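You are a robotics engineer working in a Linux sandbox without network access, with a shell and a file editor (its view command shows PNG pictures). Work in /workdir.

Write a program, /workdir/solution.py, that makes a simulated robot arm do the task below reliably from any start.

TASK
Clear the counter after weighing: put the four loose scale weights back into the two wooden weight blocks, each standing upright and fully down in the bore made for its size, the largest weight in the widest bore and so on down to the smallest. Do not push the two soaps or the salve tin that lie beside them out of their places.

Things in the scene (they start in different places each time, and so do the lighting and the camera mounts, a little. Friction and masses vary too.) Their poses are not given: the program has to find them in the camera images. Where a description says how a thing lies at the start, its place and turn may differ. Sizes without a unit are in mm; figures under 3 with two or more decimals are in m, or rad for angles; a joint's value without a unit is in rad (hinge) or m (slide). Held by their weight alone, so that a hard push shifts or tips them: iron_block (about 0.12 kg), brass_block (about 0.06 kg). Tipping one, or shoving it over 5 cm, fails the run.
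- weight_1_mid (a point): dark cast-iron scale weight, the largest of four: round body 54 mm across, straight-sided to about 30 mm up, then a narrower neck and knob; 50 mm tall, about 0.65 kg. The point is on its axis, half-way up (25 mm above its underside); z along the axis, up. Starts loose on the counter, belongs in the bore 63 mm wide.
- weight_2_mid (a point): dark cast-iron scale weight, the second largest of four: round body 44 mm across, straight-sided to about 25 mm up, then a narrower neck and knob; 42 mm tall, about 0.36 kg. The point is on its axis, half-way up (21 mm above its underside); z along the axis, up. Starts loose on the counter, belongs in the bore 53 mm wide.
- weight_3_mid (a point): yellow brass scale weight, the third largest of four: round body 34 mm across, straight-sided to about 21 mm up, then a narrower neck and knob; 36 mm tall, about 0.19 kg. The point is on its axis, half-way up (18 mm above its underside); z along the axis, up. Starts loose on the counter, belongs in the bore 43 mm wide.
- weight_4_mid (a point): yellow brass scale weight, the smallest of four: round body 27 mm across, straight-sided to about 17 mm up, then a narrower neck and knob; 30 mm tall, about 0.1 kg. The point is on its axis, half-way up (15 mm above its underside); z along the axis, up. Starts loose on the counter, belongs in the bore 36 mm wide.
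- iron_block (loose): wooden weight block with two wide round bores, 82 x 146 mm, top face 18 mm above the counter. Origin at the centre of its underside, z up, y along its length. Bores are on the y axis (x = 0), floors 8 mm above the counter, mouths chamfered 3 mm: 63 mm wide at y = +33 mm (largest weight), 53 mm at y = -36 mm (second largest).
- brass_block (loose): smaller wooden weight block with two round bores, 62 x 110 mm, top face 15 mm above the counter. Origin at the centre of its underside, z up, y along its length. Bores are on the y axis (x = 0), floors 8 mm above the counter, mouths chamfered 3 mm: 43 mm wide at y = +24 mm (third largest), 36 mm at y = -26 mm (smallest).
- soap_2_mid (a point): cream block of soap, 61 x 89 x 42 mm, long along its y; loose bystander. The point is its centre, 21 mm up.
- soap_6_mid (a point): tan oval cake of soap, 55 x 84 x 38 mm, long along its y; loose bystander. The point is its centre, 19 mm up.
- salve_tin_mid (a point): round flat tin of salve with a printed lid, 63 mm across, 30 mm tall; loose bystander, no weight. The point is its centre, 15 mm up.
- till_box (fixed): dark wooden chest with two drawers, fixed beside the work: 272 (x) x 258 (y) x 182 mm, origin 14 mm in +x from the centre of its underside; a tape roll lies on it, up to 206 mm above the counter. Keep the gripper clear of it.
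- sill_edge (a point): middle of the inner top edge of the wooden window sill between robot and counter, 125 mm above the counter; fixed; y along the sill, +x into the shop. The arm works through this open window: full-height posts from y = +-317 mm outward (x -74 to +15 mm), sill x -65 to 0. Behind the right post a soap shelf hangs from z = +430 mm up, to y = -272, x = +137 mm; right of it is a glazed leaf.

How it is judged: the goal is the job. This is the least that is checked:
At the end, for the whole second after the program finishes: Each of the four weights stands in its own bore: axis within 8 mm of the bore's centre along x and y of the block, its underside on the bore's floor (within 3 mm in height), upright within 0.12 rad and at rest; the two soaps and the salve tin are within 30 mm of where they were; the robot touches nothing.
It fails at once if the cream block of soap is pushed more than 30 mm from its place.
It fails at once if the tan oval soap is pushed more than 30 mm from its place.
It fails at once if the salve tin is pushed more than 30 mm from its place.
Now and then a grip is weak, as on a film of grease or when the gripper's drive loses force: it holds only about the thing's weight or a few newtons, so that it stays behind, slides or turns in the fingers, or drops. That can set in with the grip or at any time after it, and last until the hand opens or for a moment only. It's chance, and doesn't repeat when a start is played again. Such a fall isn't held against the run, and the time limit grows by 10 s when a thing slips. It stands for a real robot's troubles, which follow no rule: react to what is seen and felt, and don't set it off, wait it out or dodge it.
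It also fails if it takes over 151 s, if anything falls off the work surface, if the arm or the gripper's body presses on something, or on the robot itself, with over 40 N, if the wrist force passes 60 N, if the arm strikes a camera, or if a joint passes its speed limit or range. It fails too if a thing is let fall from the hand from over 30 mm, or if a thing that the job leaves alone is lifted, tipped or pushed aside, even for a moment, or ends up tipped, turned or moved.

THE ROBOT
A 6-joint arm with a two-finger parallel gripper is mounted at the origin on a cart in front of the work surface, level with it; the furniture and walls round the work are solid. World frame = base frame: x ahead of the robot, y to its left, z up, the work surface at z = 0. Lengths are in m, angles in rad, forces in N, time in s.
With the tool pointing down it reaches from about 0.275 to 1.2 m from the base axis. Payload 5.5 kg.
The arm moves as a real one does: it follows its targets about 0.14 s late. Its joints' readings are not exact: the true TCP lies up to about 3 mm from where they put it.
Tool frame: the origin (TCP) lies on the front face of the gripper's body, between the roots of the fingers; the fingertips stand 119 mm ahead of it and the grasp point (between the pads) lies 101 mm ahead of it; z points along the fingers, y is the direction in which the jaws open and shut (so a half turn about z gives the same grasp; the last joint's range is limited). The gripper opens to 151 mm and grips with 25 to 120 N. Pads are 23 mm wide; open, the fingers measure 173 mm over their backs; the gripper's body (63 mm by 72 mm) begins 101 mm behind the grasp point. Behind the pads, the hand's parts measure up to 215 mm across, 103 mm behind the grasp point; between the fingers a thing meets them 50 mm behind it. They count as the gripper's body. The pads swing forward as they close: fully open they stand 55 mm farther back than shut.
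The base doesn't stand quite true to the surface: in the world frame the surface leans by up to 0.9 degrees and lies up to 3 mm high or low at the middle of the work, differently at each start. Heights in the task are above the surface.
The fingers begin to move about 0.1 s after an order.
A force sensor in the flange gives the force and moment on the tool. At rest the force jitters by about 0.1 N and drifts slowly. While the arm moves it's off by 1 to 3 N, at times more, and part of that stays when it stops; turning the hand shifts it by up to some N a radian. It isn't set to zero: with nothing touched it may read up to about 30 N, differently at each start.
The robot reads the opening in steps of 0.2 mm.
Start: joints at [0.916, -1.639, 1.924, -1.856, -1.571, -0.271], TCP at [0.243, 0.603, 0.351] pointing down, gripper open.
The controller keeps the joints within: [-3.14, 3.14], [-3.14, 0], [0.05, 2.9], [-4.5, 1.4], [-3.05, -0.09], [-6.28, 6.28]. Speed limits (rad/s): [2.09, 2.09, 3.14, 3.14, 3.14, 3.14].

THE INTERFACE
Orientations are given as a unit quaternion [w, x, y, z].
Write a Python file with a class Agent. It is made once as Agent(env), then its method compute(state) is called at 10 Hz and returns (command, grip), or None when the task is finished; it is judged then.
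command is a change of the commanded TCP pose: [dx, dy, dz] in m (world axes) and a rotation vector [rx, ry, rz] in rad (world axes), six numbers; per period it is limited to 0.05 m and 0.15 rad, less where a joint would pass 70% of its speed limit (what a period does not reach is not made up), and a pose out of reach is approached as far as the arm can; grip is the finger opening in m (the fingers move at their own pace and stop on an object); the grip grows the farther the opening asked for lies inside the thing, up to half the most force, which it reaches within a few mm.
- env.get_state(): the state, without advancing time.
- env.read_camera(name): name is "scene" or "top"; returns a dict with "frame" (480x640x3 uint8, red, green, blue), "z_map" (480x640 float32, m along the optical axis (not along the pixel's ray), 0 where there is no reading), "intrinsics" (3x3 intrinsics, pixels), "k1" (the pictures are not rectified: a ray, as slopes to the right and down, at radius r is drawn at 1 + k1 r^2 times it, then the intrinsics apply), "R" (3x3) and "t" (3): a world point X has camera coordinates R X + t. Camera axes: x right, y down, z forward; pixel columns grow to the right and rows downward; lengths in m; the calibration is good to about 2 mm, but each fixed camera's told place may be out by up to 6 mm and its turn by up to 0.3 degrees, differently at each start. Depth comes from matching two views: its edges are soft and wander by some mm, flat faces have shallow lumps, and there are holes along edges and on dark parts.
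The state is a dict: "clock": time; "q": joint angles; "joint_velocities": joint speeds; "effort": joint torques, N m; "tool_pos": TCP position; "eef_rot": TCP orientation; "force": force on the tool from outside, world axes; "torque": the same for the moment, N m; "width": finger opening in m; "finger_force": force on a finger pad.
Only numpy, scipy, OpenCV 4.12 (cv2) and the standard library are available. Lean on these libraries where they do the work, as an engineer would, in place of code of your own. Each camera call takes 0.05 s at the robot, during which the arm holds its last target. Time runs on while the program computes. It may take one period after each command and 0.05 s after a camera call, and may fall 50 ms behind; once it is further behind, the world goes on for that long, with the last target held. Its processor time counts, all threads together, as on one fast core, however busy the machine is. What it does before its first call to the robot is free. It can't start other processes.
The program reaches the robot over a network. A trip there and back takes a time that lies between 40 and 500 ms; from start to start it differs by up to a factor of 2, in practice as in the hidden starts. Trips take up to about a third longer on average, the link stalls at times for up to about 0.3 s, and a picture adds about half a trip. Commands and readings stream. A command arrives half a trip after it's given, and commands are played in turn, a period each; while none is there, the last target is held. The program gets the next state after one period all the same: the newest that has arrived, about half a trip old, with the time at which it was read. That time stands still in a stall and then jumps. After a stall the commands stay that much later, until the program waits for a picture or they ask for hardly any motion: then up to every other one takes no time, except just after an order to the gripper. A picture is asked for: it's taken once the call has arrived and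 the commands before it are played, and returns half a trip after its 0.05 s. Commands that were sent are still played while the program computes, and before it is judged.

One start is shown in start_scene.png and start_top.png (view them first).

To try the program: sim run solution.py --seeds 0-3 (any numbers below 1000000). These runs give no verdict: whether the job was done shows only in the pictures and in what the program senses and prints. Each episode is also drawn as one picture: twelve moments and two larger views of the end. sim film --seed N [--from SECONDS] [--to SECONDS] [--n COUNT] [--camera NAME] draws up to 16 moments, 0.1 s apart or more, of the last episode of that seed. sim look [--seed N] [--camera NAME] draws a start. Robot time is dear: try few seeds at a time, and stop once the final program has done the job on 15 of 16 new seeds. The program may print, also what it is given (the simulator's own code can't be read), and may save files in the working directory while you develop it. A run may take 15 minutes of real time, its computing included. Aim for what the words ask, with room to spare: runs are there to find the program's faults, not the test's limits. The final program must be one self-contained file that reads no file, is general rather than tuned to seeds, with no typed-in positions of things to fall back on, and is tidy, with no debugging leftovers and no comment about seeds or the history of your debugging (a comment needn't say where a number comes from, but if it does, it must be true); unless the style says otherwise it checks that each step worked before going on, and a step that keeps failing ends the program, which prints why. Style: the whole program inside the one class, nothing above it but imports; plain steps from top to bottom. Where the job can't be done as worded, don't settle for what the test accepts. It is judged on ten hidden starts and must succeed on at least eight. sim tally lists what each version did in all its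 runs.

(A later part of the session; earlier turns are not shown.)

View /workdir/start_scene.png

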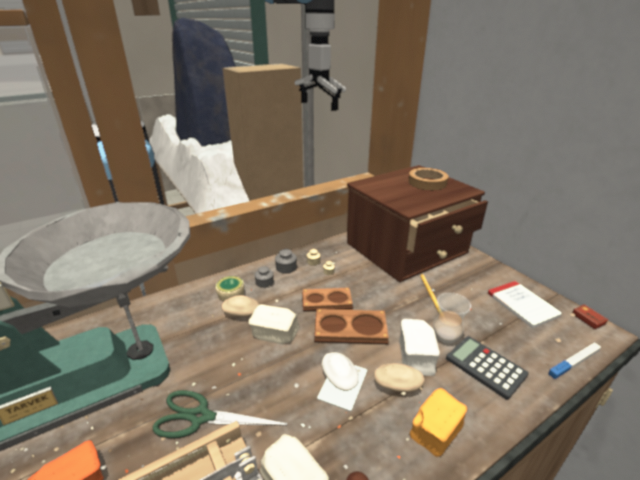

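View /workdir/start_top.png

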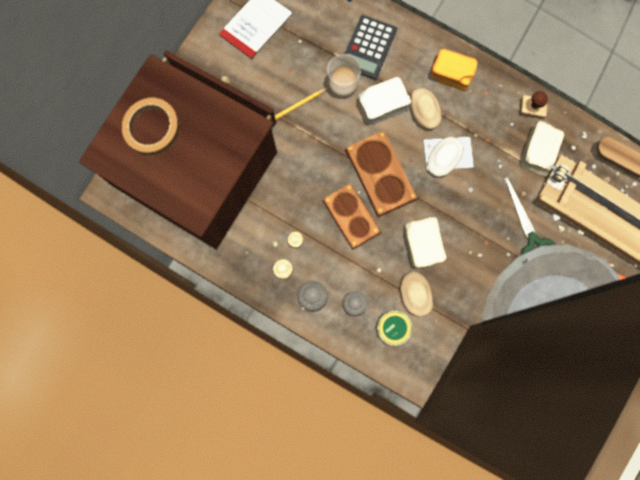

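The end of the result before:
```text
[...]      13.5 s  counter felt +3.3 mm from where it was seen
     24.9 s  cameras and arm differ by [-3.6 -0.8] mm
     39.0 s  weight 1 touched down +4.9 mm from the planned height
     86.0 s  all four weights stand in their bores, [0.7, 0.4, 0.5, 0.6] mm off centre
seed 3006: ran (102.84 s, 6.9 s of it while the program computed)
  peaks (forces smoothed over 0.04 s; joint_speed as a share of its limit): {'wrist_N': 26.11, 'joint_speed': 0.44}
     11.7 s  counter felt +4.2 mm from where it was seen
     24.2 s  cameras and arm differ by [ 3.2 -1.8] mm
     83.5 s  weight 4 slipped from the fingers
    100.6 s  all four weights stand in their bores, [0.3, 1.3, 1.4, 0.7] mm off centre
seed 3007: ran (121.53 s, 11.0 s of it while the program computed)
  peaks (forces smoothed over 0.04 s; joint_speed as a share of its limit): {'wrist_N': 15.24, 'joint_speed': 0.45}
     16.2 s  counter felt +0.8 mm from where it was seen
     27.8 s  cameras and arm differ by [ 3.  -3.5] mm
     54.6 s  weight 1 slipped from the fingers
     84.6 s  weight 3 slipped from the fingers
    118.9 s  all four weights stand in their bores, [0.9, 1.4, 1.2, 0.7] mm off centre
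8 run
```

```bash
cd /workdir; cat final2.txt; md5sum solution.py; timeout 200 sim film --seed 3000 --from 72.5 --to 75 --n 12 --camera scene
```

```bash
cd /workdir; cat solution.py | head -470
```

```bash
cd /workdir; cat solution.py | tail -n +471
```

```text
seed 2000: ran (111.52 s, 7.0 s of it while the program computed)
  peaks (forces smoothed over 0.04 s; joint_speed as a share of its limit): {'wrist_N': 17.16, 'joint_speed': 0.47}
  printed:
     17.9 s  counter felt -8.2 mm from where it was seen
     29.1 s  cameras and arm differ by [-4.8 -5.8] mm
     29.1 s  weight 2 goes to its bore, with 14 mm of room
     43.2 s  weight 2 touched down +1.3 mm from the planned height
     46.4 s  weight 3 goes to a free spot, with 13 mm of room
     59.4 s  weight 3 touched down +0.6 mm from the planned height
     62.4 s  weight 1 goes to its bore, with 4 mm of room
     76.9 s  weight 1 touched down +1.2 mm from the planned height
     80.3 s  weight 3 goes to its bore, with 9 mm of room
     92.3 s  weight 3 touched down +0.7 mm from the planned height
     95.8 s  weight 4 goes to its bore, with 7 mm of room
    106.5 s  weight 4 touched down +0.6 mm from the planned height
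    109.3 s  all four weights stand in their bores, [2.8, 2.0, 1.0, 2.5] mm off centre
seed 2000 drawn, picture: /workdir/pics/film_75_2000.png
1 run
seed 3000: stopped at 74.86 s: the force at the wrist passed 60 N (74.86 s, 6.58 s of it while the program computed)
  peaks (forces smoothed over 0.04 s; joint_speed as a share of its limit): {'wrist_N': 64.61, 'joint_speed': 0.49}
  printed:
     14.4 s  counter felt -1.2 mm from where it was seen
     25.8 s  cameras and arm differ by [ 3.  -4.7] mm
     25.8 s  weight 2 goes to a free spot, with 5 mm of room
     39.6 s  weight 2 touched down +1.4 mm from the planned height
     42.8 s  weight 2 goes to its bore, with 12 mm of room
     50.8 s  weight 2 slipped from the fingers
     53.9 s  weight 2 goes to a free spot, with 5 mm of room
     66.9 s  weight 2 touched down +0.8 mm from the planned height
     70.0 s  weight 2 goes to its bore, with -1 mm of room
seed 3001: ran (105.08 s, 6.28 s of it while the program computed)
  peaks (forces smoothed over 0.04 s; joint_speed as a share of its limit): {'wrist_N': 15.81, 'joint_speed': 0.4}
  printed:
     14.0 s  counter felt -0.3 mm from where it was seen
     26.6 s  cameras and arm differ by [-1.6  1.4] mm
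     26.6 s  weight 2 goes to its bore, with 13 mm of room
     33.0 s  weight 2 slipped from the fingers
     36.0 s  weight 2 goes to its bore, with 13 mm of room
     50.7 s  weight 2 touched down +0.9 mm from the planned height
     54.0 s  weight 1 goes to its bore, with 12 mm of room
     68.9 s  weight 1 touched down +1.0 mm from the planned height
     72.4 s  weight 3 goes to its bore, with 13 mm of room
     84.3 s  weight 3 touched down +0.7 mm from the planned height
     87.5 s  weight 4 goes to its bore, with 10 mm of room
     99.3 s  weight 4 touched down +0.2 mm from the planned height
    102.6 s  all four weights stand in their bores, [0.4, 1.0, 0.9, 0.9] mm off centre
seed 3002: ran (114.37 s, 8.21 s of it while the program computed)
  peaks (forces smoothed over 0.04 s; joint_speed as a share of its limit): {'wrist_N': 23.58, 'joint_speed': 0.43}
  printed:
     15.2 s  counter felt -2.8 mm from where it was seen
     26.9 s  cameras and arm differ by [ 0.4 -2.2] mm
     26.9 s  weight 2 goes to its bore, with 12 mm of room
     43.1 s  weight 2 touched down +2.5 mm from the planned height
     46.5 s  weight 1 goes to its bore, with 12 mm of room
     61.5 s  weight 1 touched down +1.4 mm from the planned height
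     64.9 s  weight 4 goes to its bore, with 12 mm of room
     76.4 s  weight 4 touched down -0.4 mm from the planned height
     79.7 s  weight 3 goes to its bore, with 14 mm of room
     85.5 s  weight 3 slipped from the fingers
     88.3 s  weight 3 goes to its bore, with 14 mm of room
     94.3 s  weight 3 slipped from the fingers
     97.2 s  weight 3 goes to its bore, with 14 mm of room
    108.6 s  weight 3 touched down +0.9 mm from the planned height
    111.6 s  all four weights stand in their bores, [1.6, 0.9, 0.7, 1.1] mm off centre
seed 3003: ran (112.8 s, 6.4 s of it while the program computed)
  peaks (forces smoothed over 0.04 s; joint_speed as a share of its limit): {'wrist_N': 12.38, 'joint_speed': 0.44}
  printed:
     13.5 s  counter felt +0.7 mm from where it was seen
     26.0 s  cameras and arm differ by [ 0.7 -3.9] mm
     26.0 s  weight 4 goes to a free spot, with 10 mm of room
     37.6 s  weight 4 touched down -0.0 mm from the planned height
     40.5 s  weight 4 goes to its bore, with 13 mm of room
     54.1 s  weight 4 touched down +1.2 mm from the planned height
     57.8 s  weight 3 goes to its bore, with 5 mm of room
     72.6 s  weight 3 touched down +1.2 mm from the planned height
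     76.2 s  weight 2 goes to its bore, with 15 mm of room
     90.0 s  weight 2 touched down +1.0 mm from the planned height
     93.3 s  weight 1 goes to its bore, with 8 mm of room
    107.2 s  weight 1 touched down +0.9 mm from the planned height
    110.4 s  all four weights stand in their bores, [1.1, 0.7, 1.1, 1.6] mm off centre
seed 3004: ran (129.65 s, 9.33 s of it while the program computed)
  peaks (forces smoothed over 0.04 s; joint_speed as a share of its limit): {'wrist_N': 19.72, 'joint_speed': 0.41}
  printed:
     12.6 s  counter felt +3.0 mm from where it was seen
     23.9 s  cameras and arm differ by [ 3.9 -6. ] mm
     23.9 s  weight 2 goes to its bore, with 14 mm of room
     38.1 s  weight 2 touched down +1.2 mm from the planned height
     41.4 s  weight 1 goes to a free spot, with 12 mm of room
     54.9 s  weight 1 touched down +0.6 mm from the planned height
     58.6 s  weight 1 goes to its bore, with 7 mm of room
     74.8 s  weight 1 touched down +1.3 mm from the planned height
     78.3 s  weight 3 goes to its bore, with 12 mm of room
     84.2 s  weight 3 slipped from the fingers
     86.8 s  weight 3 goes to its bore, with 12 mm of room
     92.7 s  weight 3 slipped from the fingers
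     95.3 s  weight 3 goes to its bore, with 12 mm of room
    107.5 s  weight 3 touched down +1.0 mm from the planned height
    110.6 s  weight 4 goes to its bore, with 9 mm of room
    123.9 s  weight 4 touched down +0.9 mm from the planned height
    127.1 s  all four weights stand in their bores, [0.4, 0.9, 1.5, 1.5] mm off centre
seed 3005: ran (88.34 s, 6.66 s of it while the program computed)
  peaks (forces smoothed over 0.04 s; joint_speed as a share of its limit): {'wrist_N': 23.37, 'joint_speed': 0.41}
  printed:
     13.5 s  counter felt +3.3 mm from where it was seen
     24.9 s  cameras and arm differ by [-3.6 -0.8] mm
     24.9 s  weight 1 goes to its bore, with 12 mm of room
     39.0 s  weight 1 touched down +4.9 mm from the planned height
     42.1 s  weight 2 goes to its bore, with 11 mm of room
     55.3 s  weight 2 touched down +0.8 mm from the planned height
     58.6 s  weight 4 goes to its bore, with 14 mm of room
     69.8 s  weight 4 touched down -1.5 mm from the planned height
     72.7 s  weight 3 goes to its bore, with 10 mm of room
     83.2 s  weight 3 touched down +0.5 mm from the planned height
     86.0 s  all four weights stand in their bores, [0.7, 0.4, 0.5, 0.6] mm off centre
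seed 3006: ran (102.84 s, 6.9 s of it while the program computed)
  peaks (forces smoothed over 0.04 s; joint_speed as a share of its limit): {'wrist_N': 26.11, 'joint_speed': 0.44}
  printed:
     11.7 s  counter felt +4.2 mm from where it was seen
     24.2 s  cameras and arm differ by [ 3.2 -1.8] mm
     24.2 s  weight 2 goes to its bore, with 12 mm of room
     38.6 s  weight 2 touched down +0.8 mm from the planned height
     42.0 s  weight 1 goes to its bore, with 12 mm of room
     59.0 s  weight 1 touched down +2.3 mm from the planned height
     62.5 s  weight 3 goes to its bore, with 12 mm of room
     74.5 s  weight 3 touched down +1.1 mm from the planned height
     77.5 s  weight 4 goes to its bore, with 13 mm of room
     83.5 s  weight 4 slipped from the fingers
     86.3 s  weight 4 goes to its bore, with 13 mm of room
     97.6 s  weight 4 touched down +0.7 mm from the planned height
    100.6 s  all four weights stand in their bores, [0.3, 1.3, 1.4, 0.7] mm off centre
seed 3007: ran (121.53 s, 11.0 s of it while the program computed)
  peaks (forces smoothed over 0.04 s; joint_speed as a share of its limit): {'wrist_N': 15.24, 'joint_speed': 0.45}
  printed:
     16.2 s  counter felt +0.8 mm from where it was seen
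     27.8 s  cameras and arm differ by [ 3.  -3.5] mm
     27.8 s  weight 2 goes to its bore, with 5 mm of room
     44.1 s  weight 2 touched down +0.5 mm from the planned height
     47.6 s  weight 1 goes to its bore, with 3 mm of room
     54.6 s  weight 1 slipped from the fingers
     57.6 s  weight 1 goes to its bore, with 3 mm of room
     74.6 s  weight 1 touched down +1.7 mm from the planned height
     78.1 s  weight 3 goes to its bore, with 12 mm of room
     84.6 s  weight 3 slipped from the fingers
     87.5 s  weight 3 goes to its bore, with 12 mm of room
    100.4 s  weight 3 touched down +1.0 mm from the planned height
    103.7 s  weight 4 goes to its bore, with 7 mm of room
    115.7 s  weight 4 touched down +0.9 mm from the planned height
    118.9 s  all four weights stand in their bores, [0.9, 1.4, 1.2, 0.7] mm off centre
seed 3000 drawn, picture: /workdir/pics/film_83_3000.png
seed 3001 drawn, picture: /workdir/pics/film_83_3001.png
seed 3002 drawn, picture: /workdir/pics/film_83_3002.png
seed 3003 drawn, picture: /workdir/pics/film_83_3003.png
seed 3004 drawn, picture: /workdir/pics/film_83_3004.png
seed 3005 drawn, picture: /workdir/pics/film_83_3005.png
seed 3006 drawn, picture: /workdir/pics/film_83_3006.png
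seed 3007 drawn, picture: /workdir/pics/film_83_3007.png
8 run
ab222e712c232bc39f149b6d5b0ca3f2  solution.py
picture: /workdir/pics/part_4_3000.png
```

```text
import itertools

import cv2
import numpy as np
from scipy import ndimage, optimize, sparse, spatial
from scipy.spatial.transform import Rotation


class Agent:
    """Puts four scale weights into their bores.

    Everything is worked out in the counter frame: its origin lies on the counter under the middle of
    the sill's inner edge, x points into the shop, y along the sill, z up.
    A hand pose is (x, y, z, heading, lean): where the tips of the shut fingers are, the direction of
    the level jaw axis, and how far the hand leans about that axis. Leaning keeps the pads upright
    and moves the forearm away from the right post and the soap shelf.
    """

    WEIGHTS = [
        dict(name="weight 1", metal="iron", radius=0.027, side=0.030, height=0.050, block=0, bore=0.033),
        dict(name="weight 2", metal="iron", radius=0.022, side=0.025, height=0.042, block=0, bore=-0.036),
        dict(name="weight 3", metal="brass", radius=0.017, side=0.021, height=0.036, block=1, bore=0.024),
        dict(name="weight 4", metal="brass", radius=0.0135, side=0.017, height=0.030, block=1, bore=-0.026),
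    ]
    BLOCK_SIZES = np.array([[0.082, 0.146, 0.018], [0.062, 0.110, 0.015]])
    BORE_FLOOR, BORE_PLAY = 0.008, 0.0045
    # Lower and upper corners of the sill, the left post, the right post and the soap shelf.
    WINDOW = np.array([[[-0.065, -1, -1], [0, 1, 0.125]], [[-0.074, 0.317, -1], [0.015, 1, 2]],
                       [[-0.074, -1, -1], [0.015, -0.317, 2]], [[-0.02, -1, 0.43], [0.137, -0.272, 2]]])
    ZONE = np.array([[0.02, -0.33], [0.56, 0.25]])      # the part of the counter that is searched
    MAP, CELL = np.array([[-0.2, -0.55], [0.75, 0.55]]), 0.0025
    LEVELS = np.array([0.02, 0.03, 0.04, 0.05, 0.065, 0.1, 0.15, 0.195, 0.22, 0.3, 0.4])
    TIP, PAD_HALF, LINK = 0.119, 0.0115, 0.08           # TCP to fingertips, half a pad's width, finger link
    LEAST_SPAN = 0.21                                   # shoulder to wrist; the elbow is then at about 2.8 rad
    TRAVEL = 0.205                                      # fingertip height that clears the sill and the till's edge
    PARK = np.array([-0.02, 0.03, TRAVEL, 0.5, 0.0])    # over the sill, out of both cameras' way
    HEADINGS = np.radians(np.arange(-60, 121, 10))
    LEANS = np.radians(np.arange(-12, 40, 3))
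    PERIOD = 0.1
    ATTEMPTS = 5

    def __init__(self, env):
        self.env = env
        self.weights = [dict(weight, seated=False, doubtful=False, askew=False, toppled=False, attempts=0)
                        for weight in self.WEIGHTS]
        self.rays, self.cameras = {}, {}
        self.steps = self.job()

    def compute(self, state):
        self.state = state
        try:
            return next(self.steps, None)
        except RuntimeError as reason:
            print(f"Giving up: {reason}")
            return None

    def say(self, text):
        print(f"{self.state['clock']:5.1f} s  {text}")

    # ------------------------------------------------------------------ the job

    def job(self):
        self.survey()
        yield from self.enter()
        yield from self.calibrate()
        while not all(weight["seated"] for weight in self.weights):
            weight, plan = self.choose_transfer()
            weight["attempts"] += 1
            if weight["attempts"] > self.ATTEMPTS:
                raise RuntimeError(f"{weight['name']} is not in its bore after {self.ATTEMPTS} attempts")
            yield from self.transfer(weight, *plan)
            yield from self.park()
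            self.look()
        misses = [round(1000 * float(self.miss(weight)), 1) for weight in self.weights]
        self.say(f"all four weights stand in their bores, {misses} mm off centre")

    def survey(self):
        """Find the window, the counter, the blocks, the weights and whatever else stands about."""
        views = top, scene = self.photograph("top", 2), self.photograph("scene", 2)
        axes, origin = self.find_window(scene)
        planes = []
        for view in views:
            self.reframe(view, axes, origin)
            planes.append(self.level(view))
        shift = self.register(top, scene)
        slope_x, slope_y, height = np.mean(planes, 0)
        self.axes = axes @ Rotation.from_rotvec([slope_y, -slope_x, 0]).as_matrix()
        self.origin = origin + axes @ (shift / 2 + [0, 0, height])
        for view in views:
            self.paint(view)
        self.blocks = [self.find_block(top, index) for index in range(2)]
        self.find_weights(views)
        self.align_scene(top, scene)
        self.find_weights(views)
        self.cameras = {view["name"]: dict(R=view["R"], t=view["t"]) for view in views}
        self.map_clutter(top, scene)

    def enter(self):
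        """Bring the hand from its start to the window."""
        self.sent = self.state["tool_pos"].copy(), Rotation.from_quat(self.state["eef_rot"], scalar_first=True)
        self.pose, self.opening = self.measured(), 0.08
        yield from self.move(self.PARK, 0.35)

    def calibrate(self):
        """Tie the counter frame to the arm.

        Touching the counter gives the height. Closing the jaws loosely round a weight pushes it to a
        place known along the jaw axis; two such pushes, seen by the cameras, give the sideways shift.
        """
        pushes = self.choose_pushes()
        for count, (weight, pose) in enumerate(pushes):
            self.opening = 2 * weight["radius"] + 0.024
            yield from self.approach(pose, weight["height"] + 0.015)
            if count == 0:
                floor = -self.lowest(pose[4], self.opening)
                yield from self.move(self.raised(pose, floor + 0.012 - pose[2]), 0.05)
                contact = yield from self.feel_down(floor - 0.015, 0.0024)
                if contact is None:
                    raise RuntimeError("the fingers did not find the counter")
                self.origin = self.origin + self.axes[:, 2] * (contact - floor)
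                self.pose[2] -= contact - floor
                self.say(f"counter felt {1000 * (contact - floor):+.1f} mm from where it was seen")
            yield from self.move(pose, 0.05)
            yield from self.settle()
            yield from self.jaws(2 * weight["radius"] + 0.0006, 0.04)
            yield from self.jaws(2 * weight["radius"] + 0.016, 0.15)
            yield from self.rise()
        yield from self.park()
        self.look()
        jaw_axes = np.array([[np.cos(pose[3]), np.sin(pose[3])] for _, pose in pushes])
        misses = [axis @ (pose[:2] - weight["xy"]) for axis, (weight, pose) in zip(jaw_axes, pushes)]
        shift = np.linalg.solve(jaw_axes, misses)
        if np.linalg.norm(shift) > 0.018:
            raise RuntimeError("the pushed weights are not where the hand left them")
        self.origin = self.origin + self.axes[:, :2] @ shift
        self.pose[:2] -= shift
        self.say(f"cameras and arm differ by {np.round(1000 * shift, 1)} mm")

    def transfer(self, weight, pick, route, place):
        """Pick a weight up, carry it and set it down by feel; stop as soon as it is lost."""
        diameter = 2 * weight["radius"]
        held = lambda: self.state["finger_force"] > 0.5 or self.state["width"] > diameter - 0.002
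        self.opening = self.reach_round(weight)
        yield from self.approach(pick, weight["height"] + 0.005)
        yield from self.move(pick, 0.08)
        yield from self.settle()
        yield from self.jaws(diameter - 0.004, 0.06)
        yield from self.move(route[0], 0.08, held)
        yield from self.settle()
        # Feeling starts high enough for a weight that meets the rim or has slid down in the fingers.
        hover = max(self.depth(weight) + 0.005, self.overlap(weight)) + 0.004 * weight["askew"]
        for pose in route[1:] + [self.raised(place, hover)]:
            yield from self.move(pose, 0.13, held)
        contact = yield from self.feel_down(place[2] - 0.008, 0.0035, held)
        yield from self.settle()
        if not held():
            self.say(f"{weight['name']} slipped from the fingers")
        elif contact is None:
            self.say(f"{weight['name']} was not felt to touch down")
        else:
            self.say(f"{weight['name']} touched down {1000 * (contact - place[2]):+.1f} mm from the planned height")
        as_planned = held() and contact is not None and contact - place[2] < 0.6 * self.depth(weight)
        weight["doubtful"] = weight["askew"] or not as_planned
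        yield from self.jaws(diameter + 0.008, 0.06)
        yield from self.rise()

    def look(self):
        """Find the blocks and the weights again and tell which weights are seated."""
        views = [dict(self.photograph(name, 1), **self.cameras[name]) for name in ("top", "scene")]
        for view in views:
            self.paint(view)
        for index, pose in enumerate(self.blocks):
            fit, pose = self.fit_block(views[0], index, pose)
            self.blocks[index] = pose if fit > 0.45 else self.find_block(views[0], index)
        self.find_weights(views)
        for weight in self.weights:
            if weight["toppled"]:
                continue
            weight["askew"] = False
            at_the_wall = 0.004 < self.miss(weight) < 0.01
            if weight["doubtful"] or at_the_wall or weight["fit"] < 0.5 or not self.can_stand(weight):
                self.check_stance(views, weight)
            weight["doubtful"] = weight["askew"]
            weight["seated"] = self.miss(weight) < 0.007 and not weight["askew"]

    # ------------------------------------------------------------------ moving

    @staticmethod
    def raised(pose, height):
        return pose + np.multiply.outer(height, [0, 0, 1, 0, 0])

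    @staticmethod
    def tool_axes(poses):
        heading, lean = poses[..., 3], poses[..., 4]
        y = np.stack([np.cos(heading), np.sin(heading), 0 * heading], -1)
        z = np.stack([np.sin(lean) * np.sin(heading), -np.sin(lean) * np.cos(heading), -np.cos(lean)], -1)
        return np.stack([np.cross(y, z), y, z], -1)

    def measured(self):
        """The hand pose that the arm reports."""
        tool = self.axes.T @ Rotation.from_quat(self.state["eef_rot"], scalar_first=True).as_matrix()
        tip = (self.state["tool_pos"] - self.origin) @ self.axes + self.TIP * tool[:, 2]
        return np.append(tip, [np.arctan2(tool[1, 1], tool[0, 1]), np.arcsin(-tool[2, 0])])

    def step(self):
        """Send one period's command, which takes the arm's target to self.pose."""
        tool = self.tool_axes(self.pose)
        position = self.origin + self.axes @ (self.pose[:3] - self.TIP * tool[:, 2])
        rotation = Rotation.from_matrix(self.axes @ tool)
        command = np.append(position - self.sent[0], (rotation * self.sent[1].inv()).as_rotvec())
        self.sent = position, rotation
        yield command, self.opening

    def move(self, goal, speed, carry_on=lambda: True):
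        """Move smoothly along a straight line at up to `speed`, for as long as `carry_on` allows."""
        start, change = self.pose.copy(), goal - self.pose
        length = np.linalg.norm(change[:3])
        duration = 1.5 * max(length / speed, abs(change[3]) / 1.25, abs(change[4]) / 0.7, np.sqrt(length / 0.7))
        for share in np.linspace(0, 1, int(duration / self.PERIOD) + 2)[1:]:
            if not carry_on():
                return
            self.pose = start + change * share ** 2 * (3 - 2 * share)
            yield from self.step()

    def settle(self):
        """Wait until the arm has come to rest at its target."""
        for _ in range(30):
            yield from self.step()
            there = np.linalg.norm(self.measured()[:3] - self.pose[:3]) < 0.002
            if there and abs(self.state["joint_velocities"]).max() < 0.02:
                return
        raise RuntimeError("the arm does not reach its target")

    def jaws(self, opening, speed):
        """Open or close the fingers and wait until they stand still."""
        while abs(opening - self.opening) > 1e-6:
            self.opening += np.clip(opening - self.opening, -speed * self.PERIOD, speed * self.PERIOD)
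            yield from self.step()
        ordered, widths = self.state["clock"], {}
        for _ in range(30):
            yield from self.step()
            widths[self.state["clock"]] = self.state["width"]
            still = len(widths) > 1 and np.ptp(list(widths.values())[-2:]) < 0.0003
            if still and (abs(self.state["width"] - opening) < 0.001 or self.state["clock"] > ordered + 0.6):
                return

    def feel_down(self, limit, speed, carry_on=lambda: True):
        """Lower the hand slowly; return the height at which it met something, if it did above `limit`.

        The target never runs more than 0.35 s ahead of the arm, which bounds the force if the link stalls.
        """
        yield from self.settle()
        yield from self.step()
        rest, sag = self.state["force"][2], np.clip(self.pose[2] - self.measured()[2], 0, 0.001)
        while self.measured()[2] > limit and carry_on():
            height = self.measured()[2]
            if self.state["force"][2] - rest > 4:
                self.pose[2] = height
                return height
            self.pose[2] = np.clip(height + sag - 0.35 * speed, self.pose[2] - speed * self.PERIOD, self.pose[2])
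            yield from self.step()
        return None

    def approach(self, pose, height):
        """Travel to above a pose and come down to `height` over it."""
        yield from self.move(self.raised(pose, self.TRAVEL - pose[2]), 0.4)
        yield from self.move(self.raised(pose, height), 0.3)

    def rise(self):
        yield from self.move(self.raised(self.pose, self.TRAVEL - self.pose[2]), 0.3)

    def park(self):
        yield from self.move(self.PARK, 0.4)
        yield from self.settle()

    # ------------------------------------------------------------------ planning

    def setback(self, opening):
        """How far the fingertips stand behind their shut position."""
        return self.LINK - np.sqrt(self.LINK ** 2 - opening ** 2 / 4)

    def lowest(self, lean, opening):
        """Height of the fingers' lowest corner over the hand pose."""
        return self.setback(opening) * np.cos(lean) - self.PAD_HALF * abs(np.sin(lean))

    def holding(self, weight, x, y, base, heading, lean):
        """Hand poses that hold a standing weight as low down as its bore allows."""
        diameter = 2 * weight["radius"]
        z = base + self.depth(weight) + 0.0015 - self.lowest(lean, diameter)
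        poses = np.stack(np.broadcast_arrays(x, y, z, heading, lean), -1)
        poses[..., :2] += (0.008 + self.setback(diameter)) * self.tool_axes(poses)[..., :2, 2]
        return poses

    def grasps(self, weight, xy, base):
        """All such poses at one place, by lean and heading."""
        return self.holding(weight, *xy, base, self.HEADINGS, self.LEANS[:, None])

    def hand_spheres(self, poses, opening):
        """Centres and radii of spheres that cover the hand."""
        half, tip = opening / 2, -self.setback(opening)
        finger = [(x, half + 0.006, tip - z, 0.006) for x in (-0.007, 0.007) for z in (0.005, 0.017, 0.029)]
        link = np.linspace([0.01, half + 0.024, tip - 0.066, 0.013], [0.012, 0.024, -0.146, 0.018], 6)
        finger += [(0, half + 0.012, tip - 0.045, 0.015), *link, *link * [-1, 1, 1, 1]]
        body = [(0, 0, -z, 0.045) for z in (0.15, 0.19, 0.23, 0.27)]
        spheres = np.vstack([finger, np.multiply(finger, [1, -1, 1, 1]), body])
        return poses[..., None, :3] + spheres[:, :3] @ np.swapaxes(self.tool_axes(poses), -1, -2), spheres[:, 3]

    def arm_room(self, poses):
        """Room to spare between the arm and the window, and before the elbow folds to its limit.

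        Spheres cover the forearm and the wrist; the link lengths are those of a UR10e.
        """
        along = self.tool_axes(poses)[..., 2] @ self.axes.T
        wrist = poses[..., :3] @ self.axes.T + self.origin - (self.TIP + 0.2804) * along
        pan = np.arctan2(wrist[..., 1], wrist[..., 0]) - np.arcsin(
            np.minimum(0.174 / np.linalg.norm(wrist[..., :2], axis=-1), 1))
        ahead = np.stack([np.cos(pan), np.sin(pan), 0 * pan], -1)
        left = np.cross([0, 0, 1], ahead)
        link = np.cross(along, left)
        inner = wrist - 0.12 * link / np.linalg.norm(link, axis=-1, keepdims=True)
        out, up = (inner * ahead).sum(-1, keepdims=True), inner[..., 2:] - 0.181
        span = np.hypot(out, up)
        cosine = np.clip((0.613 ** 2 + span ** 2 - 0.572 ** 2) / (2 * 0.613 * span), -1, 1)
        lift = np.arctan2(up, out) + np.arccos(cosine)
        elbow = 0.613 * np.cos(lift) * ahead + (0.181 + 0.613 * np.sin(lift)) * [0, 0, 1] + 0.039 * left
        centres = [*np.linspace(elbow, inner - 0.135 * left, 14), inner - 0.165 * left, inner, wrist]
        radii = np.append(np.linspace(0.062, 0.048, 14), [0.048] * 3)
        gaps = self.window_distance((np.stack(centres, -2) - self.origin) @ self.axes) - radii
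        return np.minimum(gaps.min(-1) - 0.005, span[..., 0] - self.LEAST_SPAN)

    @staticmethod
    def box_distance(points, low, high):
        beyond = np.maximum(low - points, points - high)
        return np.linalg.norm(np.maximum(beyond, 0), axis=-1) + np.minimum(beyond.max(-1), 0)

    def window_distance(self, points):
        return np.min([self.box_distance(points, *box) for box in self.WINDOW], 0)

    def distance(self, points, weights, blocks=(0, 1)):
        """Distance to the nearest of the window, the clutter and the given weights and blocks."""
        cells = np.clip(np.round((points[..., :2] - self.MAP[0]) / self.CELL).astype(int), 0,
                        np.array(self.clutter.shape[:2]) - 1)
        clutter = np.hypot(self.clutter[cells[..., 0], cells[..., 1]], np.maximum(points[..., 2:] - self.LEVELS, 0))
        clutter = np.where(clutter > 0, clutter, -0.01)
        gaps = [self.window_distance(points), clutter.min(-1), *[self.weight_distance(points, w) for w in weights]]
        for index in blocks:
            size = self.BLOCK_SIZES[index]
            gaps.append(self.box_distance(self.in_block(points, index), size * [-0.5, -0.5, -1], size * [0.5, 0.5, 1]))
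        return np.min(gaps, 0)

    @staticmethod
    def weight_distance(points, weight):
        aside = np.linalg.norm(points[..., :2] - weight["xy"], axis=-1) - weight["radius"]
        above = points[..., 2] - weight["base"] - weight["height"]
        return np.hypot(np.maximum(aside, 0), np.maximum(above, 0)) + np.minimum(np.maximum(aside, above), 0)

    def others(self, weight):
        return [other for other in self.weights if other is not weight]

    def room(self, poses, opening, weights, blocks=(0, 1), from_park=True):
        """Clearance of the hand at each pose, and of the arm there and on its way there."""
        centres, radii = self.hand_spheres(poses, opening)
        hand = (self.distance(centres, weights, blocks) - radii).min(-1)
        above = self.raised(poses, self.TRAVEL - poses[..., 2])
        way = [poses, *np.linspace(above, self.PARK, 8)[:5]] if from_park else [poses]
        return np.minimum(hand, self.arm_room(np.stack(way)).min(0))

    def choose_pushes(self):
        """Two roomy poses round different weights, with jaw axes well apart."""
        options = []
        for weight in self.weights:
            poses = self.grasps(weight, weight["xy"], 0.0)
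            room = self.room(poses, 2 * weight["radius"] + 0.024, self.others(weight))
            merit = np.minimum(room, 0.014) - 0.006 * abs(poses[..., 4]) + 0.1 * weight["radius"]
            options += [(merit[lean, heading], weight, poses[lean, heading], room[lean, heading])
                        for heading, lean in enumerate(merit.argmax(0))]
        spread = lambda a, b: abs(np.sin(a[2][3] - b[2][3]))
        pairs = [(a, b) for a, b in itertools.combinations(options, 2) if a[1] is not b[1] and spread(a, b) > 0.6]
        pair = max(pairs, key=lambda p: min(p[0][0], p[1][0]) + 0.1 * (p[0][0] + p[1][0]) + 0.015 * spread(*p))
        if min(option[3] for option in pair) < 0.003:
            raise RuntimeError("there is no room to put the fingers round two of the weights")
        return [option[1:3] for option in sorted(pair, key=lambda option: abs(option[2][4]))]

    def merits(self, at_pick, at_place):
        """Merit of a move by lean, heading at the pick and heading at the place, given the room at both."""
        room = np.minimum(at_pick[:, :, None], at_place[:, None, :])
        merit = (np.minimum(room, 0.012) - 0.008 * abs(self.LEANS)[:, None, None]
                 - 0.002 * abs(self.HEADINGS[:, None] - self.HEADINGS))
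        return merit - (room < 0) * 0.02

    def choose_transfer(self):
        """The next weight to move and its plan; one that is askew or on a block comes first."""
        order = sorted(self.best_order(), key=lambda weight: not (weight["askew"] or weight["base"] > 0))
        for weight in order:
            plan = None if weight["toppled"] else self.plan_transfer(weight)
            if plan:
                return weight, plan
        raise RuntimeError("; ".join(
            f"{weight['name']} lies on its side and this program cannot right it" if weight["toppled"]
            else f"there is no room to move {weight['name']}" for weight in order))

    def best_order(self):
        """The order in which the loose weights are least in each other's way."""
        loose = [weight for weight in self.weights if not weight["seated"]]
        ease = {}
        for weight in loose:
            rest = [other for other in loose if other is not weight]
            seated = [other for other in self.weights if other["seated"]]
            ends = []
            for poses, opening, blocks in self.ends(weight):
                ends.append((self.room(poses, opening, seated, blocks), *self.hand_spheres(poses, opening)))
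            line = self.at_height(np.linspace(weight["xy"], self.bore(weight), 15), 0.0)
            for done in itertools.product((False, True), repeat=len(rest)):
                layout = [dict(other, xy=self.bore(other), base=self.BORE_FLOOR) if moved else other
                          for other, moved in zip(rest, done)]
                rooms = [np.min([room] + [(self.weight_distance(centres, w) - radii).min(-1) for w in layout], 0)
                         for room, centres, radii in ends]
                in_the_way = sum(self.weight_distance(line, other).min() < weight["radius"] + 0.008 for other in layout)
                before = frozenset(other["name"] for other, moved in zip(rest, done) if moved)
                regrasped = min(self.merits(room, room).max() for room in rooms) - 0.005
                merit = max(self.merits(*rooms).max(), regrasped)
                ease[weight["name"], before] = -np.exp(-merit / 0.004) - 0.4 * in_the_way
        total = lambda order: sum(ease[weight["name"], frozenset(other["name"] for other in order[:i])]
                                  for i, weight in enumerate(order))
        return max(itertools.permutations(loose), key=total)

    @staticmethod
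    def reach_round(weight):
        """The jaw opening with which to come down round a weight."""
        return 2 * weight["radius"] + (0.022 if weight["askew"] else 0.014)

    def ends(self, weight):
        """Poses, jaw opening and blocks to keep off, for picking a weight and for putting it in its bore."""
        taller = lambda base: np.flatnonzero(self.BLOCK_SIZES[:, 2] > base + self.depth(weight) + 0.0005)
        return [(self.grasps(weight, weight["xy"], weight["base"]), self.reach_round(weight), taller(weight["base"])),
                (self.grasps(weight, self.bore(weight), self.BORE_FLOOR), 2 * weight["radius"] + 0.008,
                 taller(self.BORE_FLOOR))]

    def free_spots(self, weight):
        """Clear places on the counter, in the top camera's sight, nearest to the weight first."""
        spots = self.grid(0.03).reshape(-1, 2)
        spots = spots[(self.distance(self.at_height(spots, 0.0), self.others(weight)) > weight["radius"] + 0.015)
                      & (spots[:, 0] > 0.09)]
        return spots[np.argsort(np.linalg.norm(spots - weight["xy"], axis=1))][:16]

    def plan_transfer(self, weight):
        """Pick pose, route and place pose, or None.

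        The goal is the bore, or a free spot if the weight is askew or no one grasp suits both ends.
        """
        others = self.others(weight)
        (picks, at_pick), (_, at_bore) = [(poses, self.room(poses, opening, others, blocks))
                                          for poses, opening, blocks in self.ends(weight)]
        blocked = any(np.linalg.norm(other["xy"] - self.bore(weight)) < other["radius"] + weight["radius"] + 0.003
                      for other in others)
        if blocked and not (weight["askew"] or weight["base"] > 0):
            return None
        goals = [] if weight["askew"] or blocked else [(self.bore(weight), self.BORE_FLOOR, at_bore, np.inf)]
        if not goals or np.minimum(at_pick.max(1), at_bore.max(1)).max() < 0.005:
            for spot in self.free_spots(weight):
                at_spot = self.room(self.grasps(weight, spot, 0.0), 2 * weight["radius"] + 0.014, others)
                goals.append((spot, 0.0, at_spot, self.merits(at_spot, at_bore).max()))
        options = []
        for xy, floor, at_goal, onward in goals:
            for lean, merit in enumerate(self.merits(at_pick, at_goal)):
                first, second = np.unravel_index(merit.argmax(), merit.shape)
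                room = min(at_pick[lean, first], at_goal[lean, second])
                if room > -0.001 and (onward > -0.01 or weight["askew"]):
                    value = merit.max() if floor else min(merit.max(), onward) + 0.1 * merit.max() - 0.005
                    options.append((value, room, lean, first, second, xy, floor))
```

```text
        for _, room, lean, first, second, xy, floor in sorted(options, key=lambda option: -option[0])[:4]:
            start, end = np.append(weight["xy"], self.HEADINGS[first]), np.append(xy, self.HEADINGS[second])
            route = self.find_route(weight, start, end, self.LEANS[lean])
            if route is not None:
                goal = "its bore" if floor else "a free spot"
                self.say(f"{weight['name']} goes to {goal}, with {1000 * room:.0f} mm of room")
                return picks[lean, first], route, self.grasps(weight, xy, floor)[lean, second]
        return None

    def find_route(self, weight, start, end, lean):
        """Hand poses that take a held weight from one (x, y, heading) to another.

        The weight stays as low as it can and goes round things rather than over them.
        """
        others = self.others(weight)
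        rim = weight["radius"] * self.turn(np.arange(10) * np.pi / 5)[..., 0]
        over_blocks = self.BLOCK_SIZES[0, 2] + max(self.overlap(weight), 0.011) + 0.005 * weight["askew"]
        for underside in (over_blocks, 0.048, 0.072):
            def poses(nodes):
                return self.holding(weight, nodes[:, 0], nodes[:, 1], underside, nodes[:, 2], lean)

            def gaps(nodes):
                foot = self.at_height(nodes[:, :2], underside - 0.005)[:, None] + rim
                return np.minimum(self.distance(foot, others, ()).min(1),
                                  self.room(poses(nodes), 2 * weight["radius"], others, (), from_park=False))

            need = np.clip(gaps(np.array([start, end])).min() - 0.001, -0.003, 0.006)
            clear = lambda a, b: gaps(np.linspace(a, b, 25)).min() > need - 0.001
            path = [start, end] if clear(start, end) else self.search(start, end, gaps, need)
            if path is not None:
                kept = [0]
                while kept[-1] < len(path) - 1:
                    kept.append(next(i for i in range(len(path) - 1, kept[-1], -1)
                                     if i == kept[-1] + 1 or clear(path[kept[-1]], path[i])))
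                return list(poses(np.array(path)[kept]))
        return None

    def search(self, start, end, gaps, need):
        """Shortest way over a lattice of (x, y, heading) whose nodes are clear, or None."""
        spacing, margin = np.array([0.012, 0.012, 0.3]), np.array([0.07, 0.07, 0.6])
        spans = zip(np.minimum(start, end) - margin, np.maximum(start, end) + margin, spacing)
        nodes = np.stack(np.meshgrid(*[np.arange(*span) for span in spans]), -1).reshape(-1, 3)
        room = gaps(nodes)
        nodes, room = np.vstack([start, end, nodes[room > need]]), np.append([need, need], room[room > need])
        tolls = 1 + 200 * np.maximum(0.012 - room, 0)
        a, b = spatial.KDTree(nodes / spacing).query_pairs(1.5, output_type="ndarray").T
        costs = (np.linalg.norm((nodes[a] - nodes[b]) / spacing, axis=1) + 1e-6) * (tolls[a] + tolls[b])
        graph = sparse.csr_matrix((costs, (a, b)), shape=(len(nodes),) * 2)
        towards_end = sparse.csgraph.dijkstra(graph, directed=False, indices=1, return_predecessors=True)[1]
        path = [0]
        while path[-1] != 1:
            if towards_end[path[-1]] < 0:
                return None
            path.append(towards_end[path[-1]])
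        return nodes[path]

    # ------------------------------------------------------------------ cameras

    def photograph(self, name, count):
        shots = [self.env.read_camera(name) for _ in range(count)]
        view = {key: np.array(shots[0][key], float) for key in ("intrinsics", "k1", "R", "t")}
        if name not in self.rays:
            pixels = np.mgrid[:640, :480].T.reshape(-1, 1, 2).astype(float)
            slopes = cv2.undistortPoints(pixels, view["intrinsics"], np.array([view["k1"], 0, 0, 0]))
            self.rays[name] = self.at_height(slopes.reshape(480, 640, 2), 1.0)
        depths = np.array([shot["z_map"] for shot in shots])
        depth = depths.sum(0) / np.maximum((depths > 0).sum(0), 1)
        return dict(view, name=name, depth=cv2.medianBlur(depth.astype(np.float32), 5),
                    rgb=np.mean([shot["frame"] for shot in shots], 0).astype(np.float32))

    def cloud(self, view):
        points = (self.rays[view["name"]] * view["depth"][..., None] - view["t"]) @ view["R"]
        points[view["depth"] == 0] = np.nan
        return points

    @staticmethod
    def project(view, points):
        p = points @ view["R"].T + view["t"]
        slopes = p[..., :2] / p[..., 2:]
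        slopes *= 1 + view["k1"] * (slopes ** 2).sum(-1, keepdims=True)
        return slopes * np.diag(view["intrinsics"])[:2] + view["intrinsics"][:2, 2]

    @staticmethod
    def sample(image, pixels):
        return ndimage.map_coordinates(image, [pixels[..., 1], pixels[..., 0]], order=1)

    @staticmethod
    def reframe(view, axes, origin):
        """Express a camera's pose in the frame with the given axes and origin."""
        view["t"] = view["t"] + view["R"] @ origin
        view["R"] = view["R"] @ axes

    @staticmethod
    def turn(angle):
        return Rotation.from_euler("z", angle).as_matrix()

    @staticmethod
    def at_height(xy, z):
        return np.concatenate([xy, np.broadcast_to(z, xy.shape[:-1])[..., None]], -1)

    def grid(self, step):
        return np.stack(np.meshgrid(*[np.arange(*span, step) for span in self.ZONE.T], indexing="ij"), -1)

    def in_zone(self, points):
        return ((points[..., :2] > self.ZONE[0]) & (points[..., :2] < self.ZONE[1])).all(-1)

    def find_window(self, scene):
        """Axes and origin of the window: the sill is the long upright face that has a post at each end."""
        points = self.cloud(scene).reshape(-1, 3)
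        points = points[np.hypot(points[:, 0], points[:, 1]) < 0.9]
        faces, cell = points[(points[:, 2] > 0.06) & (points[:, 2] < 0.11), :2], 0.004
        cells = np.unique(np.round(faces / cell), axis=0).astype(np.float32)
        lines = cv2.HoughLinesPointSet(cells[:, None], 100, 20, 20, 150, 2, -np.pi / 2, np.pi / 2, 0.01)
        for _, distance, angle in [] if lines is None else lines[:, 0]:
            face = faces[abs(faces @ [np.cos(angle), np.sin(angle)] - distance * cell) < 0.012]
            dx, dy, x, y = cv2.fitLine(face.astype(np.float32), cv2.DIST_L1, 0, 1e-4, 1e-4).ravel()
            axes = self.turn(np.arctan2(-dx * np.sign(dy), abs(dy)))
            local = (points - [x, y, 0]) @ axes
            posts = np.sort(local[(abs(local[:, 0] - 0.015) < 0.012) & (abs(local[:, 2] - 0.36) < 0.05), 1])
            left, right = posts[posts > 0][10:], posts[posts < 0][:-10]
            if min(len(left), len(right)) > 100 and abs(left[0] - right[-1] - 0.634) < 0.03:
                return axes, [x, y, 0] + axes[:, 1] * (left[0] + right[-1]) / 2
        raise RuntimeError("the sill and its posts are not in sight")

    def level(self, view):
        """Make the counter the plane z = 0 for this camera; return its slopes and height before that."""
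        points = self.cloud(view)[::3, ::3].reshape(-1, 3)
        points = points[self.in_zone(points) & (abs(points[:, 2]) < 0.025)]
        rows = self.at_height(points[:, :2], 1.0)
        plane = np.array([0, 0, np.median(points[:, 2])])
        for band in (0.008, 0.006, 0.005, 0.004, 0.004, 0.004):
            flat = abs(rows @ plane - points[:, 2]) < band
            plane = np.linalg.lstsq(rows[flat], points[flat, 2], rcond=None)[0]
        self.reframe(view, Rotation.from_rotvec([plane[1], -plane[0], 0]).as_matrix(), np.array([0, 0, plane[2]]))
        return plane

    def register(self, top, scene):
        """Slide and turn the top camera until both see the same grain on the counter; return the slide."""
        step, reach = 0.002, 15
        floor = self.at_height(self.grid(step), 0.0)
        grains = []
        for view in (top, scene):
            pixels = self.project(view, floor)
            bare = abs(self.sample(np.nan_to_num(self.cloud(view)[..., 2], nan=1), pixels)) < 0.007
            bare = ndimage.binary_erosion(bare, iterations=3).astype(np.float32)
            tint = self.sample(np.log((view["rgb"][..., 0] + 8) / (view["rgb"][..., 2] + 8)), pixels)
            fine, coarse = [cv2.GaussianBlur(tint * bare, (0, 0), s) / (cv2.GaussianBlur(bare, (0, 0), s) + 1e-3)
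                            for s in (1.2, 8)]
            grains.append(np.clip(fine - coarse, -0.08, 0.08) * bare)
        match = cv2.matchTemplate(grains[0], grains[1][reach:-reach, reach:-reach], cv2.TM_CCORR_NORMED)
        _, likeness, _, (column, row) = cv2.minMaxLoc(match)
        if likeness < 0.25:
            raise RuntimeError("the two cameras' pictures of the counter do not match")
        warp = np.array([[1, 0, column - reach], [0, 1, row - reach]], np.float32)
        warp = cv2.findTransformECC(grains[1], grains[0], warp, cv2.MOTION_EUCLIDEAN, (3, 30, 1e-4), None, 1)[1]
        axes, corner = self.turn(np.arcsin(warp[0, 1])), np.append(self.ZONE[0], 0)
        shift = corner + np.append(warp[::-1, 2], 0) * step - axes @ corner
        self.reframe(top, axes, shift)
        return shift

    def align_scene(self, top, scene):
        """Slide the scene camera until it puts the weights where the sharper top view does."""
        misses = [self.refine([scene], weight, weight["xy"])[1] - weight["xy"]
                  for weight in self.weights if self.in_full_view(top, weight, weight["xy"])]
        if misses:
            self.reframe(scene, np.eye(3), np.append(np.median(misses, 0), 0))

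    def paint(self, view):
        """Add maps, from 0 to 1, of how much each pixel looks like iron, brass or block wood.

        Colours are taken as ratios to the counter's own, so shadows and the light's tint drop out.
        """
        points = view["points"] = self.cloud(view)
        logs = np.log(cv2.GaussianBlur(view["rgb"], (0, 0), 0.5) + 8)
        counter = self.in_zone(points) & (abs(points[..., 2]) < 0.004)
        red, green, blue = np.moveaxis(logs - np.median(logs[counter], 0), -1, 0)
        ramp = lambda value, low, high: np.clip((value - low) / (high - low), 0, 1)
        spread = lambda image, size: cv2.dilate(image, np.ones((size, size)))
        yellow = ramp(2 * green - red - blue, 0.02, 0.15) * (1 - ramp(red - green, 0.03, 0.12))
        metals = dict(iron=ramp(blue - red, 0.04, 0.19) * (1 - ramp(green, 0.35, 0.55)),
                      brass=np.maximum(yellow, ramp(view["rgb"][..., 1], 205, 235)))
        view["wood"], view["light"] = ramp(red - green, 0.05, 0.23), red
        # The wood's strong colour bleeds over the edge of a weight; this gives that edge back.
        border = spread(view["wood"], 5) * (1 - ramp(red - green, 0.02, 0.26))
        for metal, share in metals.items():
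            view[metal] = np.maximum(share, border * spread(share, 5))
        view["nearest"] = -spread(-np.where(view["depth"] > 0, view["depth"], 9).astype(np.float32), 5)

    def map_clutter(self, top, scene):
        """For each height level, a map of the distance to the things that are to be left alone."""
        shape = np.round((self.MAP[1] - self.MAP[0]) / self.CELL).astype(int)
        maps = []
        for view in (top, scene):
            overhead = cv2.dilate((view["points"][..., 2] > 0.45).astype(np.uint8), np.ones((23, 23))) > 0
            points = view["points"][~overhead & (view["points"][..., 0] > 0.02)]
            known = np.zeros(len(points), bool)
            for index in range(2):
                known |= self.over_block(points[:, :2], index, 0.008)
            for weight in self.weights:
                known |= np.linalg.norm(points[:, :2] - weight["xy"], axis=1) < weight["radius"] + 0.012
            cells = np.round((points[:, :2] - self.MAP[0]) / self.CELL).astype(int)
            inside = ((cells >= 0) & (cells < shape)).all(1)
            heights = np.full(shape, -1.0)
            z = np.where(known & (points[:, 2] < 0.065), 0, points[:, 2])
            np.maximum.at(heights, tuple(cells[inside].T), z[inside])
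            maps.append(heights)
        heights = np.where(ndimage.maximum_filter(maps[0], 3) > -1, *maps)
        solid = ndimage.grey_opening(ndimage.grey_closing(heights, 3), 5)
        heights = np.where((heights > 0.1) | (ndimage.maximum_filter(solid, 5) > 0.013), heights, 0)
        floors = np.append(0.013, self.LEVELS[:-1] - 0.004)
        self.clutter = self.CELL * np.dstack([
            cv2.distanceTransform((heights < floor).astype(np.uint8), cv2.DIST_L2, 5) for floor in floors])

    # ------------------------------------------------------------------ blocks

    def in_block(self, points, index):
        x, y, angle = self.blocks[index]
        return (points - [x, y, 0]) @ self.turn(angle)

    def over_block(self, xy, index, margin=0.0):
        local = self.in_block(self.at_height(xy, 0.0), index)[..., :2]
        return (abs(local) < self.BLOCK_SIZES[index, :2] / 2 + margin).all(-1)

    def bore(self, weight):
        block = self.blocks[weight["block"]]
        return block[:2] + weight["bore"] * self.turn(block[2])[:2, 1]

    def miss(self, weight):
        return np.linalg.norm(weight["xy"] - self.bore(weight))

    def overlap(self, weight):
        """How far down a weight can slide before its straight side leaves the pads."""
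        return weight["side"] - self.depth(weight) - 0.002

    def depth(self, weight):
        return self.BLOCK_SIZES[weight["block"], 2] - self.BORE_FLOOR

    def find_block(self, top, index):
        """Search the top view for a block's light face with its two dark bores; return (x, y, angle)."""
        size, step = self.BLOCK_SIZES[index], 0.003
        grid = self.grid(step)
        pixels = self.project(top, self.at_height(grid, size[2]))
        low = self.sample(np.nan_to_num(top["points"][..., 2]), pixels) < 0.04
        wood = (self.sample(top["wood"], pixels) * low).astype(np.float32)
        light = self.sample(top["light"], pixels)
        face = wood * np.clip((light - np.median(light[wood > 0.5])) / 0.4 + 0.5, 0, 1)
        patch = step * np.moveaxis(np.mgrid[-30:31, -30:31], 0, -1)
        mean = lambda mask: mask / mask.sum()
        found = []
        for angle in np.arange(0, 2 * np.pi, 0.1):
            local = patch @ self.turn(angle)[:2, :2]
            beyond = (abs(local) - size[:2] / 2).max(-1)
            bores = np.any([np.linalg.norm(local - [0, w["bore"]], axis=-1) < w["radius"] + self.BORE_PLAY + 0.001
                            for w in self.weights if w["block"] == index], 0)
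            score = (cv2.filter2D(face, -1, mean((beyond < 0) & ~bores) - mean(bores))
                     + cv2.filter2D(wood, -1, mean(beyond < 0) - mean((beyond > 0) & (beyond < 0.009))))
            found.append((score.max(), *grid.reshape(-1, 2)[score.argmax()], angle))
        fit, pose = self.fit_block(top, index, np.array(max(found)[1:]))
        if fit < 0.45:
            raise RuntimeError("a weight block is not in sight")
        return pose

    def fit_block(self, top, index, pose):
        """Move a block's pose until its outline lies on the edge of the wood; return the fit and the pose."""
        size = self.BLOCK_SIZES[index]
        normals = np.repeat([[1, 0], [-1, 0], [0, 1], [0, -1]], 16, 0)
        edge = (normals + normals[:, ::-1] * np.tile(np.linspace(-0.75, 0.75, 16), 4)[:, None]) * size[:2] / 2
        camera, units = -top["R"].T @ top["t"], np.array([0.001, 0.001, 0.02])

        def misfit(change):
            x, y, angle = pose + change * units
            turn = self.turn(angle)[:2, :2]
            points, outward = edge @ turn.T + [x, y], normals @ turn.T
            z = np.where(((camera[:2] - points) * outward).sum(1) > 0, 0, size[2])
            across = points + np.array([-0.003, -0.0015, 0.0015, 0.003])[:, None, None] * outward
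            return -np.mean([1, 1, -1, -1] @ self.sample(top["wood"], self.project(top, self.at_height(across, z)))) / 2

        best = optimize.minimize(misfit, np.zeros(3), method="Nelder-Mead",
                                 options=dict(initial_simplex=3 * np.eye(4, 3) - 0.75, xatol=0.1, fatol=0.001))
        return -best.fun, pose + best.x * units

    # ------------------------------------------------------------------ weights

    def outline(self, view, weight, centres, axes):
        """Directions square to the line of sight, and how far the weight's outline lies along each."""
        sight = centres + view["R"].T @ view["t"]
        sight /= np.linalg.norm(sight, axis=1, keepdims=True)
        across = np.cross(sight, view["R"][1])
        across /= np.linalg.norm(across, axis=1, keepdims=True)
        angles = np.arange(32) * np.pi / 16
        spokes = np.cos(angles)[:, None] * across[:, None] + np.sin(angles)[:, None] * np.cross(sight, across)[:, None]
        along = (spokes * axes[:, None]).sum(-1, keepdims=True)
        radius, height = weight["radius"], weight["height"]
        body = [(radius, 0), (radius, weight["side"]), (0.68 * radius, 0.76 * height)]
        knob = [(0.56 * radius, 0), (0.56 * radius, 0.89 * height), (0.3 * radius, height)]
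        secants = 1 / np.maximum(np.cos(angles - angles[:, None]), 1e-3)
        reach = 0
        for r, z in (np.transpose(body), np.transpose(knob)):
            support = ((z - height / 2) * along + r * np.sqrt(np.maximum(1 - along ** 2, 0))).max(-1)
            reach = np.maximum(reach, (support[:, None] * secants).min(-1))
        return spokes, reach

    def unhidden(self, view, weight, centres, pixels):
        """Whether nothing stands in front of a weight with these centres at these pixels."""
        return self.sample(view["nearest"], pixels) > centres @ view["R"][2] + view["t"][2] - weight["height"] - 0.02

    def agreement(self, views, weight, centres, axes):
        """How well the pictures show the weight's metal just inside its outline and not just outside."""
        total, count = 0, 0.05
        for view in views:
            spokes, reach = self.outline(view, weight, centres, axes)
            radii = reach[..., None] + np.array([-0.006, -0.0035, -0.0015, 0.0015, 0.0035, 0.006])
            pixels = self.project(view, centres[:, None, None] + radii[..., None] * spokes[:, :, None])
            contrast = self.sample(view[weight["metal"]], pixels) @ [1, 1, 1, -1, -1, -1] / 3
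            seen = self.unhidden(view, weight, centres[:, None], pixels[:, :, 3])
            total, count = total + (contrast * seen).mean(1), count + seen.mean(1)
        return total / count

    def support(self, weight, xy):
        """Height of what a weight would stand on at each place: the counter, a block or a bore's floor."""
        base = np.zeros(xy.shape[:-1])
        for index, size in enumerate(self.BLOCK_SIZES):
            base[self.over_block(xy, index)] = size[2]
        for other in self.weights:
            play = other["radius"] - weight["radius"] + self.BORE_PLAY
            if play > 0:
                base[np.linalg.norm(xy - self.bore(other), axis=-1) < play + 0.004] = self.BORE_FLOOR
        return base

    def standing(self, weight, xy):
        """Centres and axes of the weight standing upright at each place."""
        return self.at_height(xy, self.support(weight, xy) + weight["height"] / 2), np.tile([0, 0, 1.0], (len(xy), 1))

    def in_full_view(self, view, weight, xy):
        centre = self.standing(weight, xy[None])[0]
        corners = centre + weight["radius"] * np.array([[1, 0, 0], [-1, 0, 0], [0, 1, 0], [0, -1, 0]])
        return self.unhidden(view, weight, centre, self.project(view, corners)).all()

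    def refine(self, views, weight, xy):
        for step in (0.0015, 0.0004):
            near = xy + step * np.mgrid[-3:4, -3:4].reshape(2, -1).T
            fits = self.agreement(views, weight, *self.standing(weight, near))
            xy = near[fits.argmax()]
        return fits.max(), xy

    def candidates(self, views, weight):
        """The three places at which the weight, standing, fits the pictures best."""
        xy = self.grid(0.004).reshape(-1, 2)
        centres = self.standing(weight, xy)[0]
        likely, hidden = False, True
        for view in views:
            pixels = self.project(view, centres)
            behind = self.sample(view["nearest"], pixels) - centres @ view["R"][2] - view["t"][2]
            likely |= hidden & (self.sample(view[weight["metal"]], pixels) > 0.3) & (behind > -0.06) & (behind < 0.02)
            hidden &= behind <= -0.06
        xy = xy[likely]
        fits = self.agreement(views, weight, *self.standing(weight, xy))
        found = []
        while len(xy) and len(found) < 3:
            best = xy[fits.argmax()]
            found.append(self.refine(views, weight, best))
            others = np.linalg.norm(xy - best, axis=1) > 0.02
            xy, fits = xy[others], fits[others]
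        return found

    def find_weights(self, views):
        """Locate all four; the two of one metal are told apart by which pairing fits best."""
        for pair in (self.weights[:2], self.weights[2:]):
            places = [self.candidates(views, weight) for weight in pair]
            pairings = [(a, b) for a, b in itertools.product(*places) if np.linalg.norm(a[1] - b[1]) > 0.025]
            if not pairings:
                raise RuntimeError(f"the {pair[0]['metal']} weights are not both in sight")
            for weight, (fit, xy) in zip(pair, max(pairings, key=lambda p: p[0][0] + p[1][0])):
                if fit < 0.3:
                    raise RuntimeError(f"{weight['name']} is not in sight")
                if self.in_full_view(views[0], weight, xy):
                    xy = self.refine(views[:1], weight, xy)[1]
                weight.update(fit=fit, xy=xy, base=self.support(weight, xy[None])[0])

    def can_stand(self, weight):
        """Whether the weight's whole underside would rest on one level where it was found."""
        rim = weight["xy"] + (weight["radius"] - 0.0025) * self.turn(np.arange(16) * np.pi / 8)[:, :2, 0]
        floors = np.zeros(len(rim))
        for index, size in enumerate(self.BLOCK_SIZES):
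            floors[self.over_block(rim, index)] = size[2]
        for other in self.weights:
            floors[np.linalg.norm(rim - self.bore(other), axis=1) < other["radius"] + self.BORE_PLAY] = self.BORE_FLOOR
        return (floors == weight["base"]).all()

    def check_stance(self, views, weight):
        """Fit a weight's place and axis freely; mark it askew unless it stands flat where it was found."""
        def unpack(p):
            return p[:3].T, Rotation.from_rotvec(self.at_height(p[3:].T, 0.0)).apply([0, 0, 1])

        (x, y), half = weight["xy"], weight["height"] / 2
        bounds = [(x - 0.015, x + 0.015), (y - 0.015, y + 0.015), (0.8 * half, half + 0.025), (-1.9, 1.9), (-1.9, 1.9)]
        best = optimize.differential_evolution(
            lambda p: -self.agreement(views, weight, *unpack(p)), bounds, strategy="rand1bin", mutation=(0.3, 0.7),
            recombination=0.9, popsize=14, maxiter=60, tol=0, polish=False, vectorized=True, updating="deferred")
        centre, axis = unpack(best.x)
        base = centre[2] - half
        gain, lying = -best.fun - weight["fit"], axis[2] < 0.5
        tilted = gain > (0.04 if lying else 0.06)
        perched = weight["base"] == self.BORE_FLOOR and base > self.BORE_FLOOR + 0.0025
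        if tilted or perched or not self.can_stand(weight):
            over_block = any(self.over_block(centre[:2], index) for index in range(2))
            weight.update(askew=True, toppled=lying and gain > 0.06, xy=centre[:2],
                          base=max(base, self.BORE_FLOOR * over_block))
            self.say(f"{weight['name']} {'lies on its side' if weight['toppled'] else 'does not stand flat'}")
```

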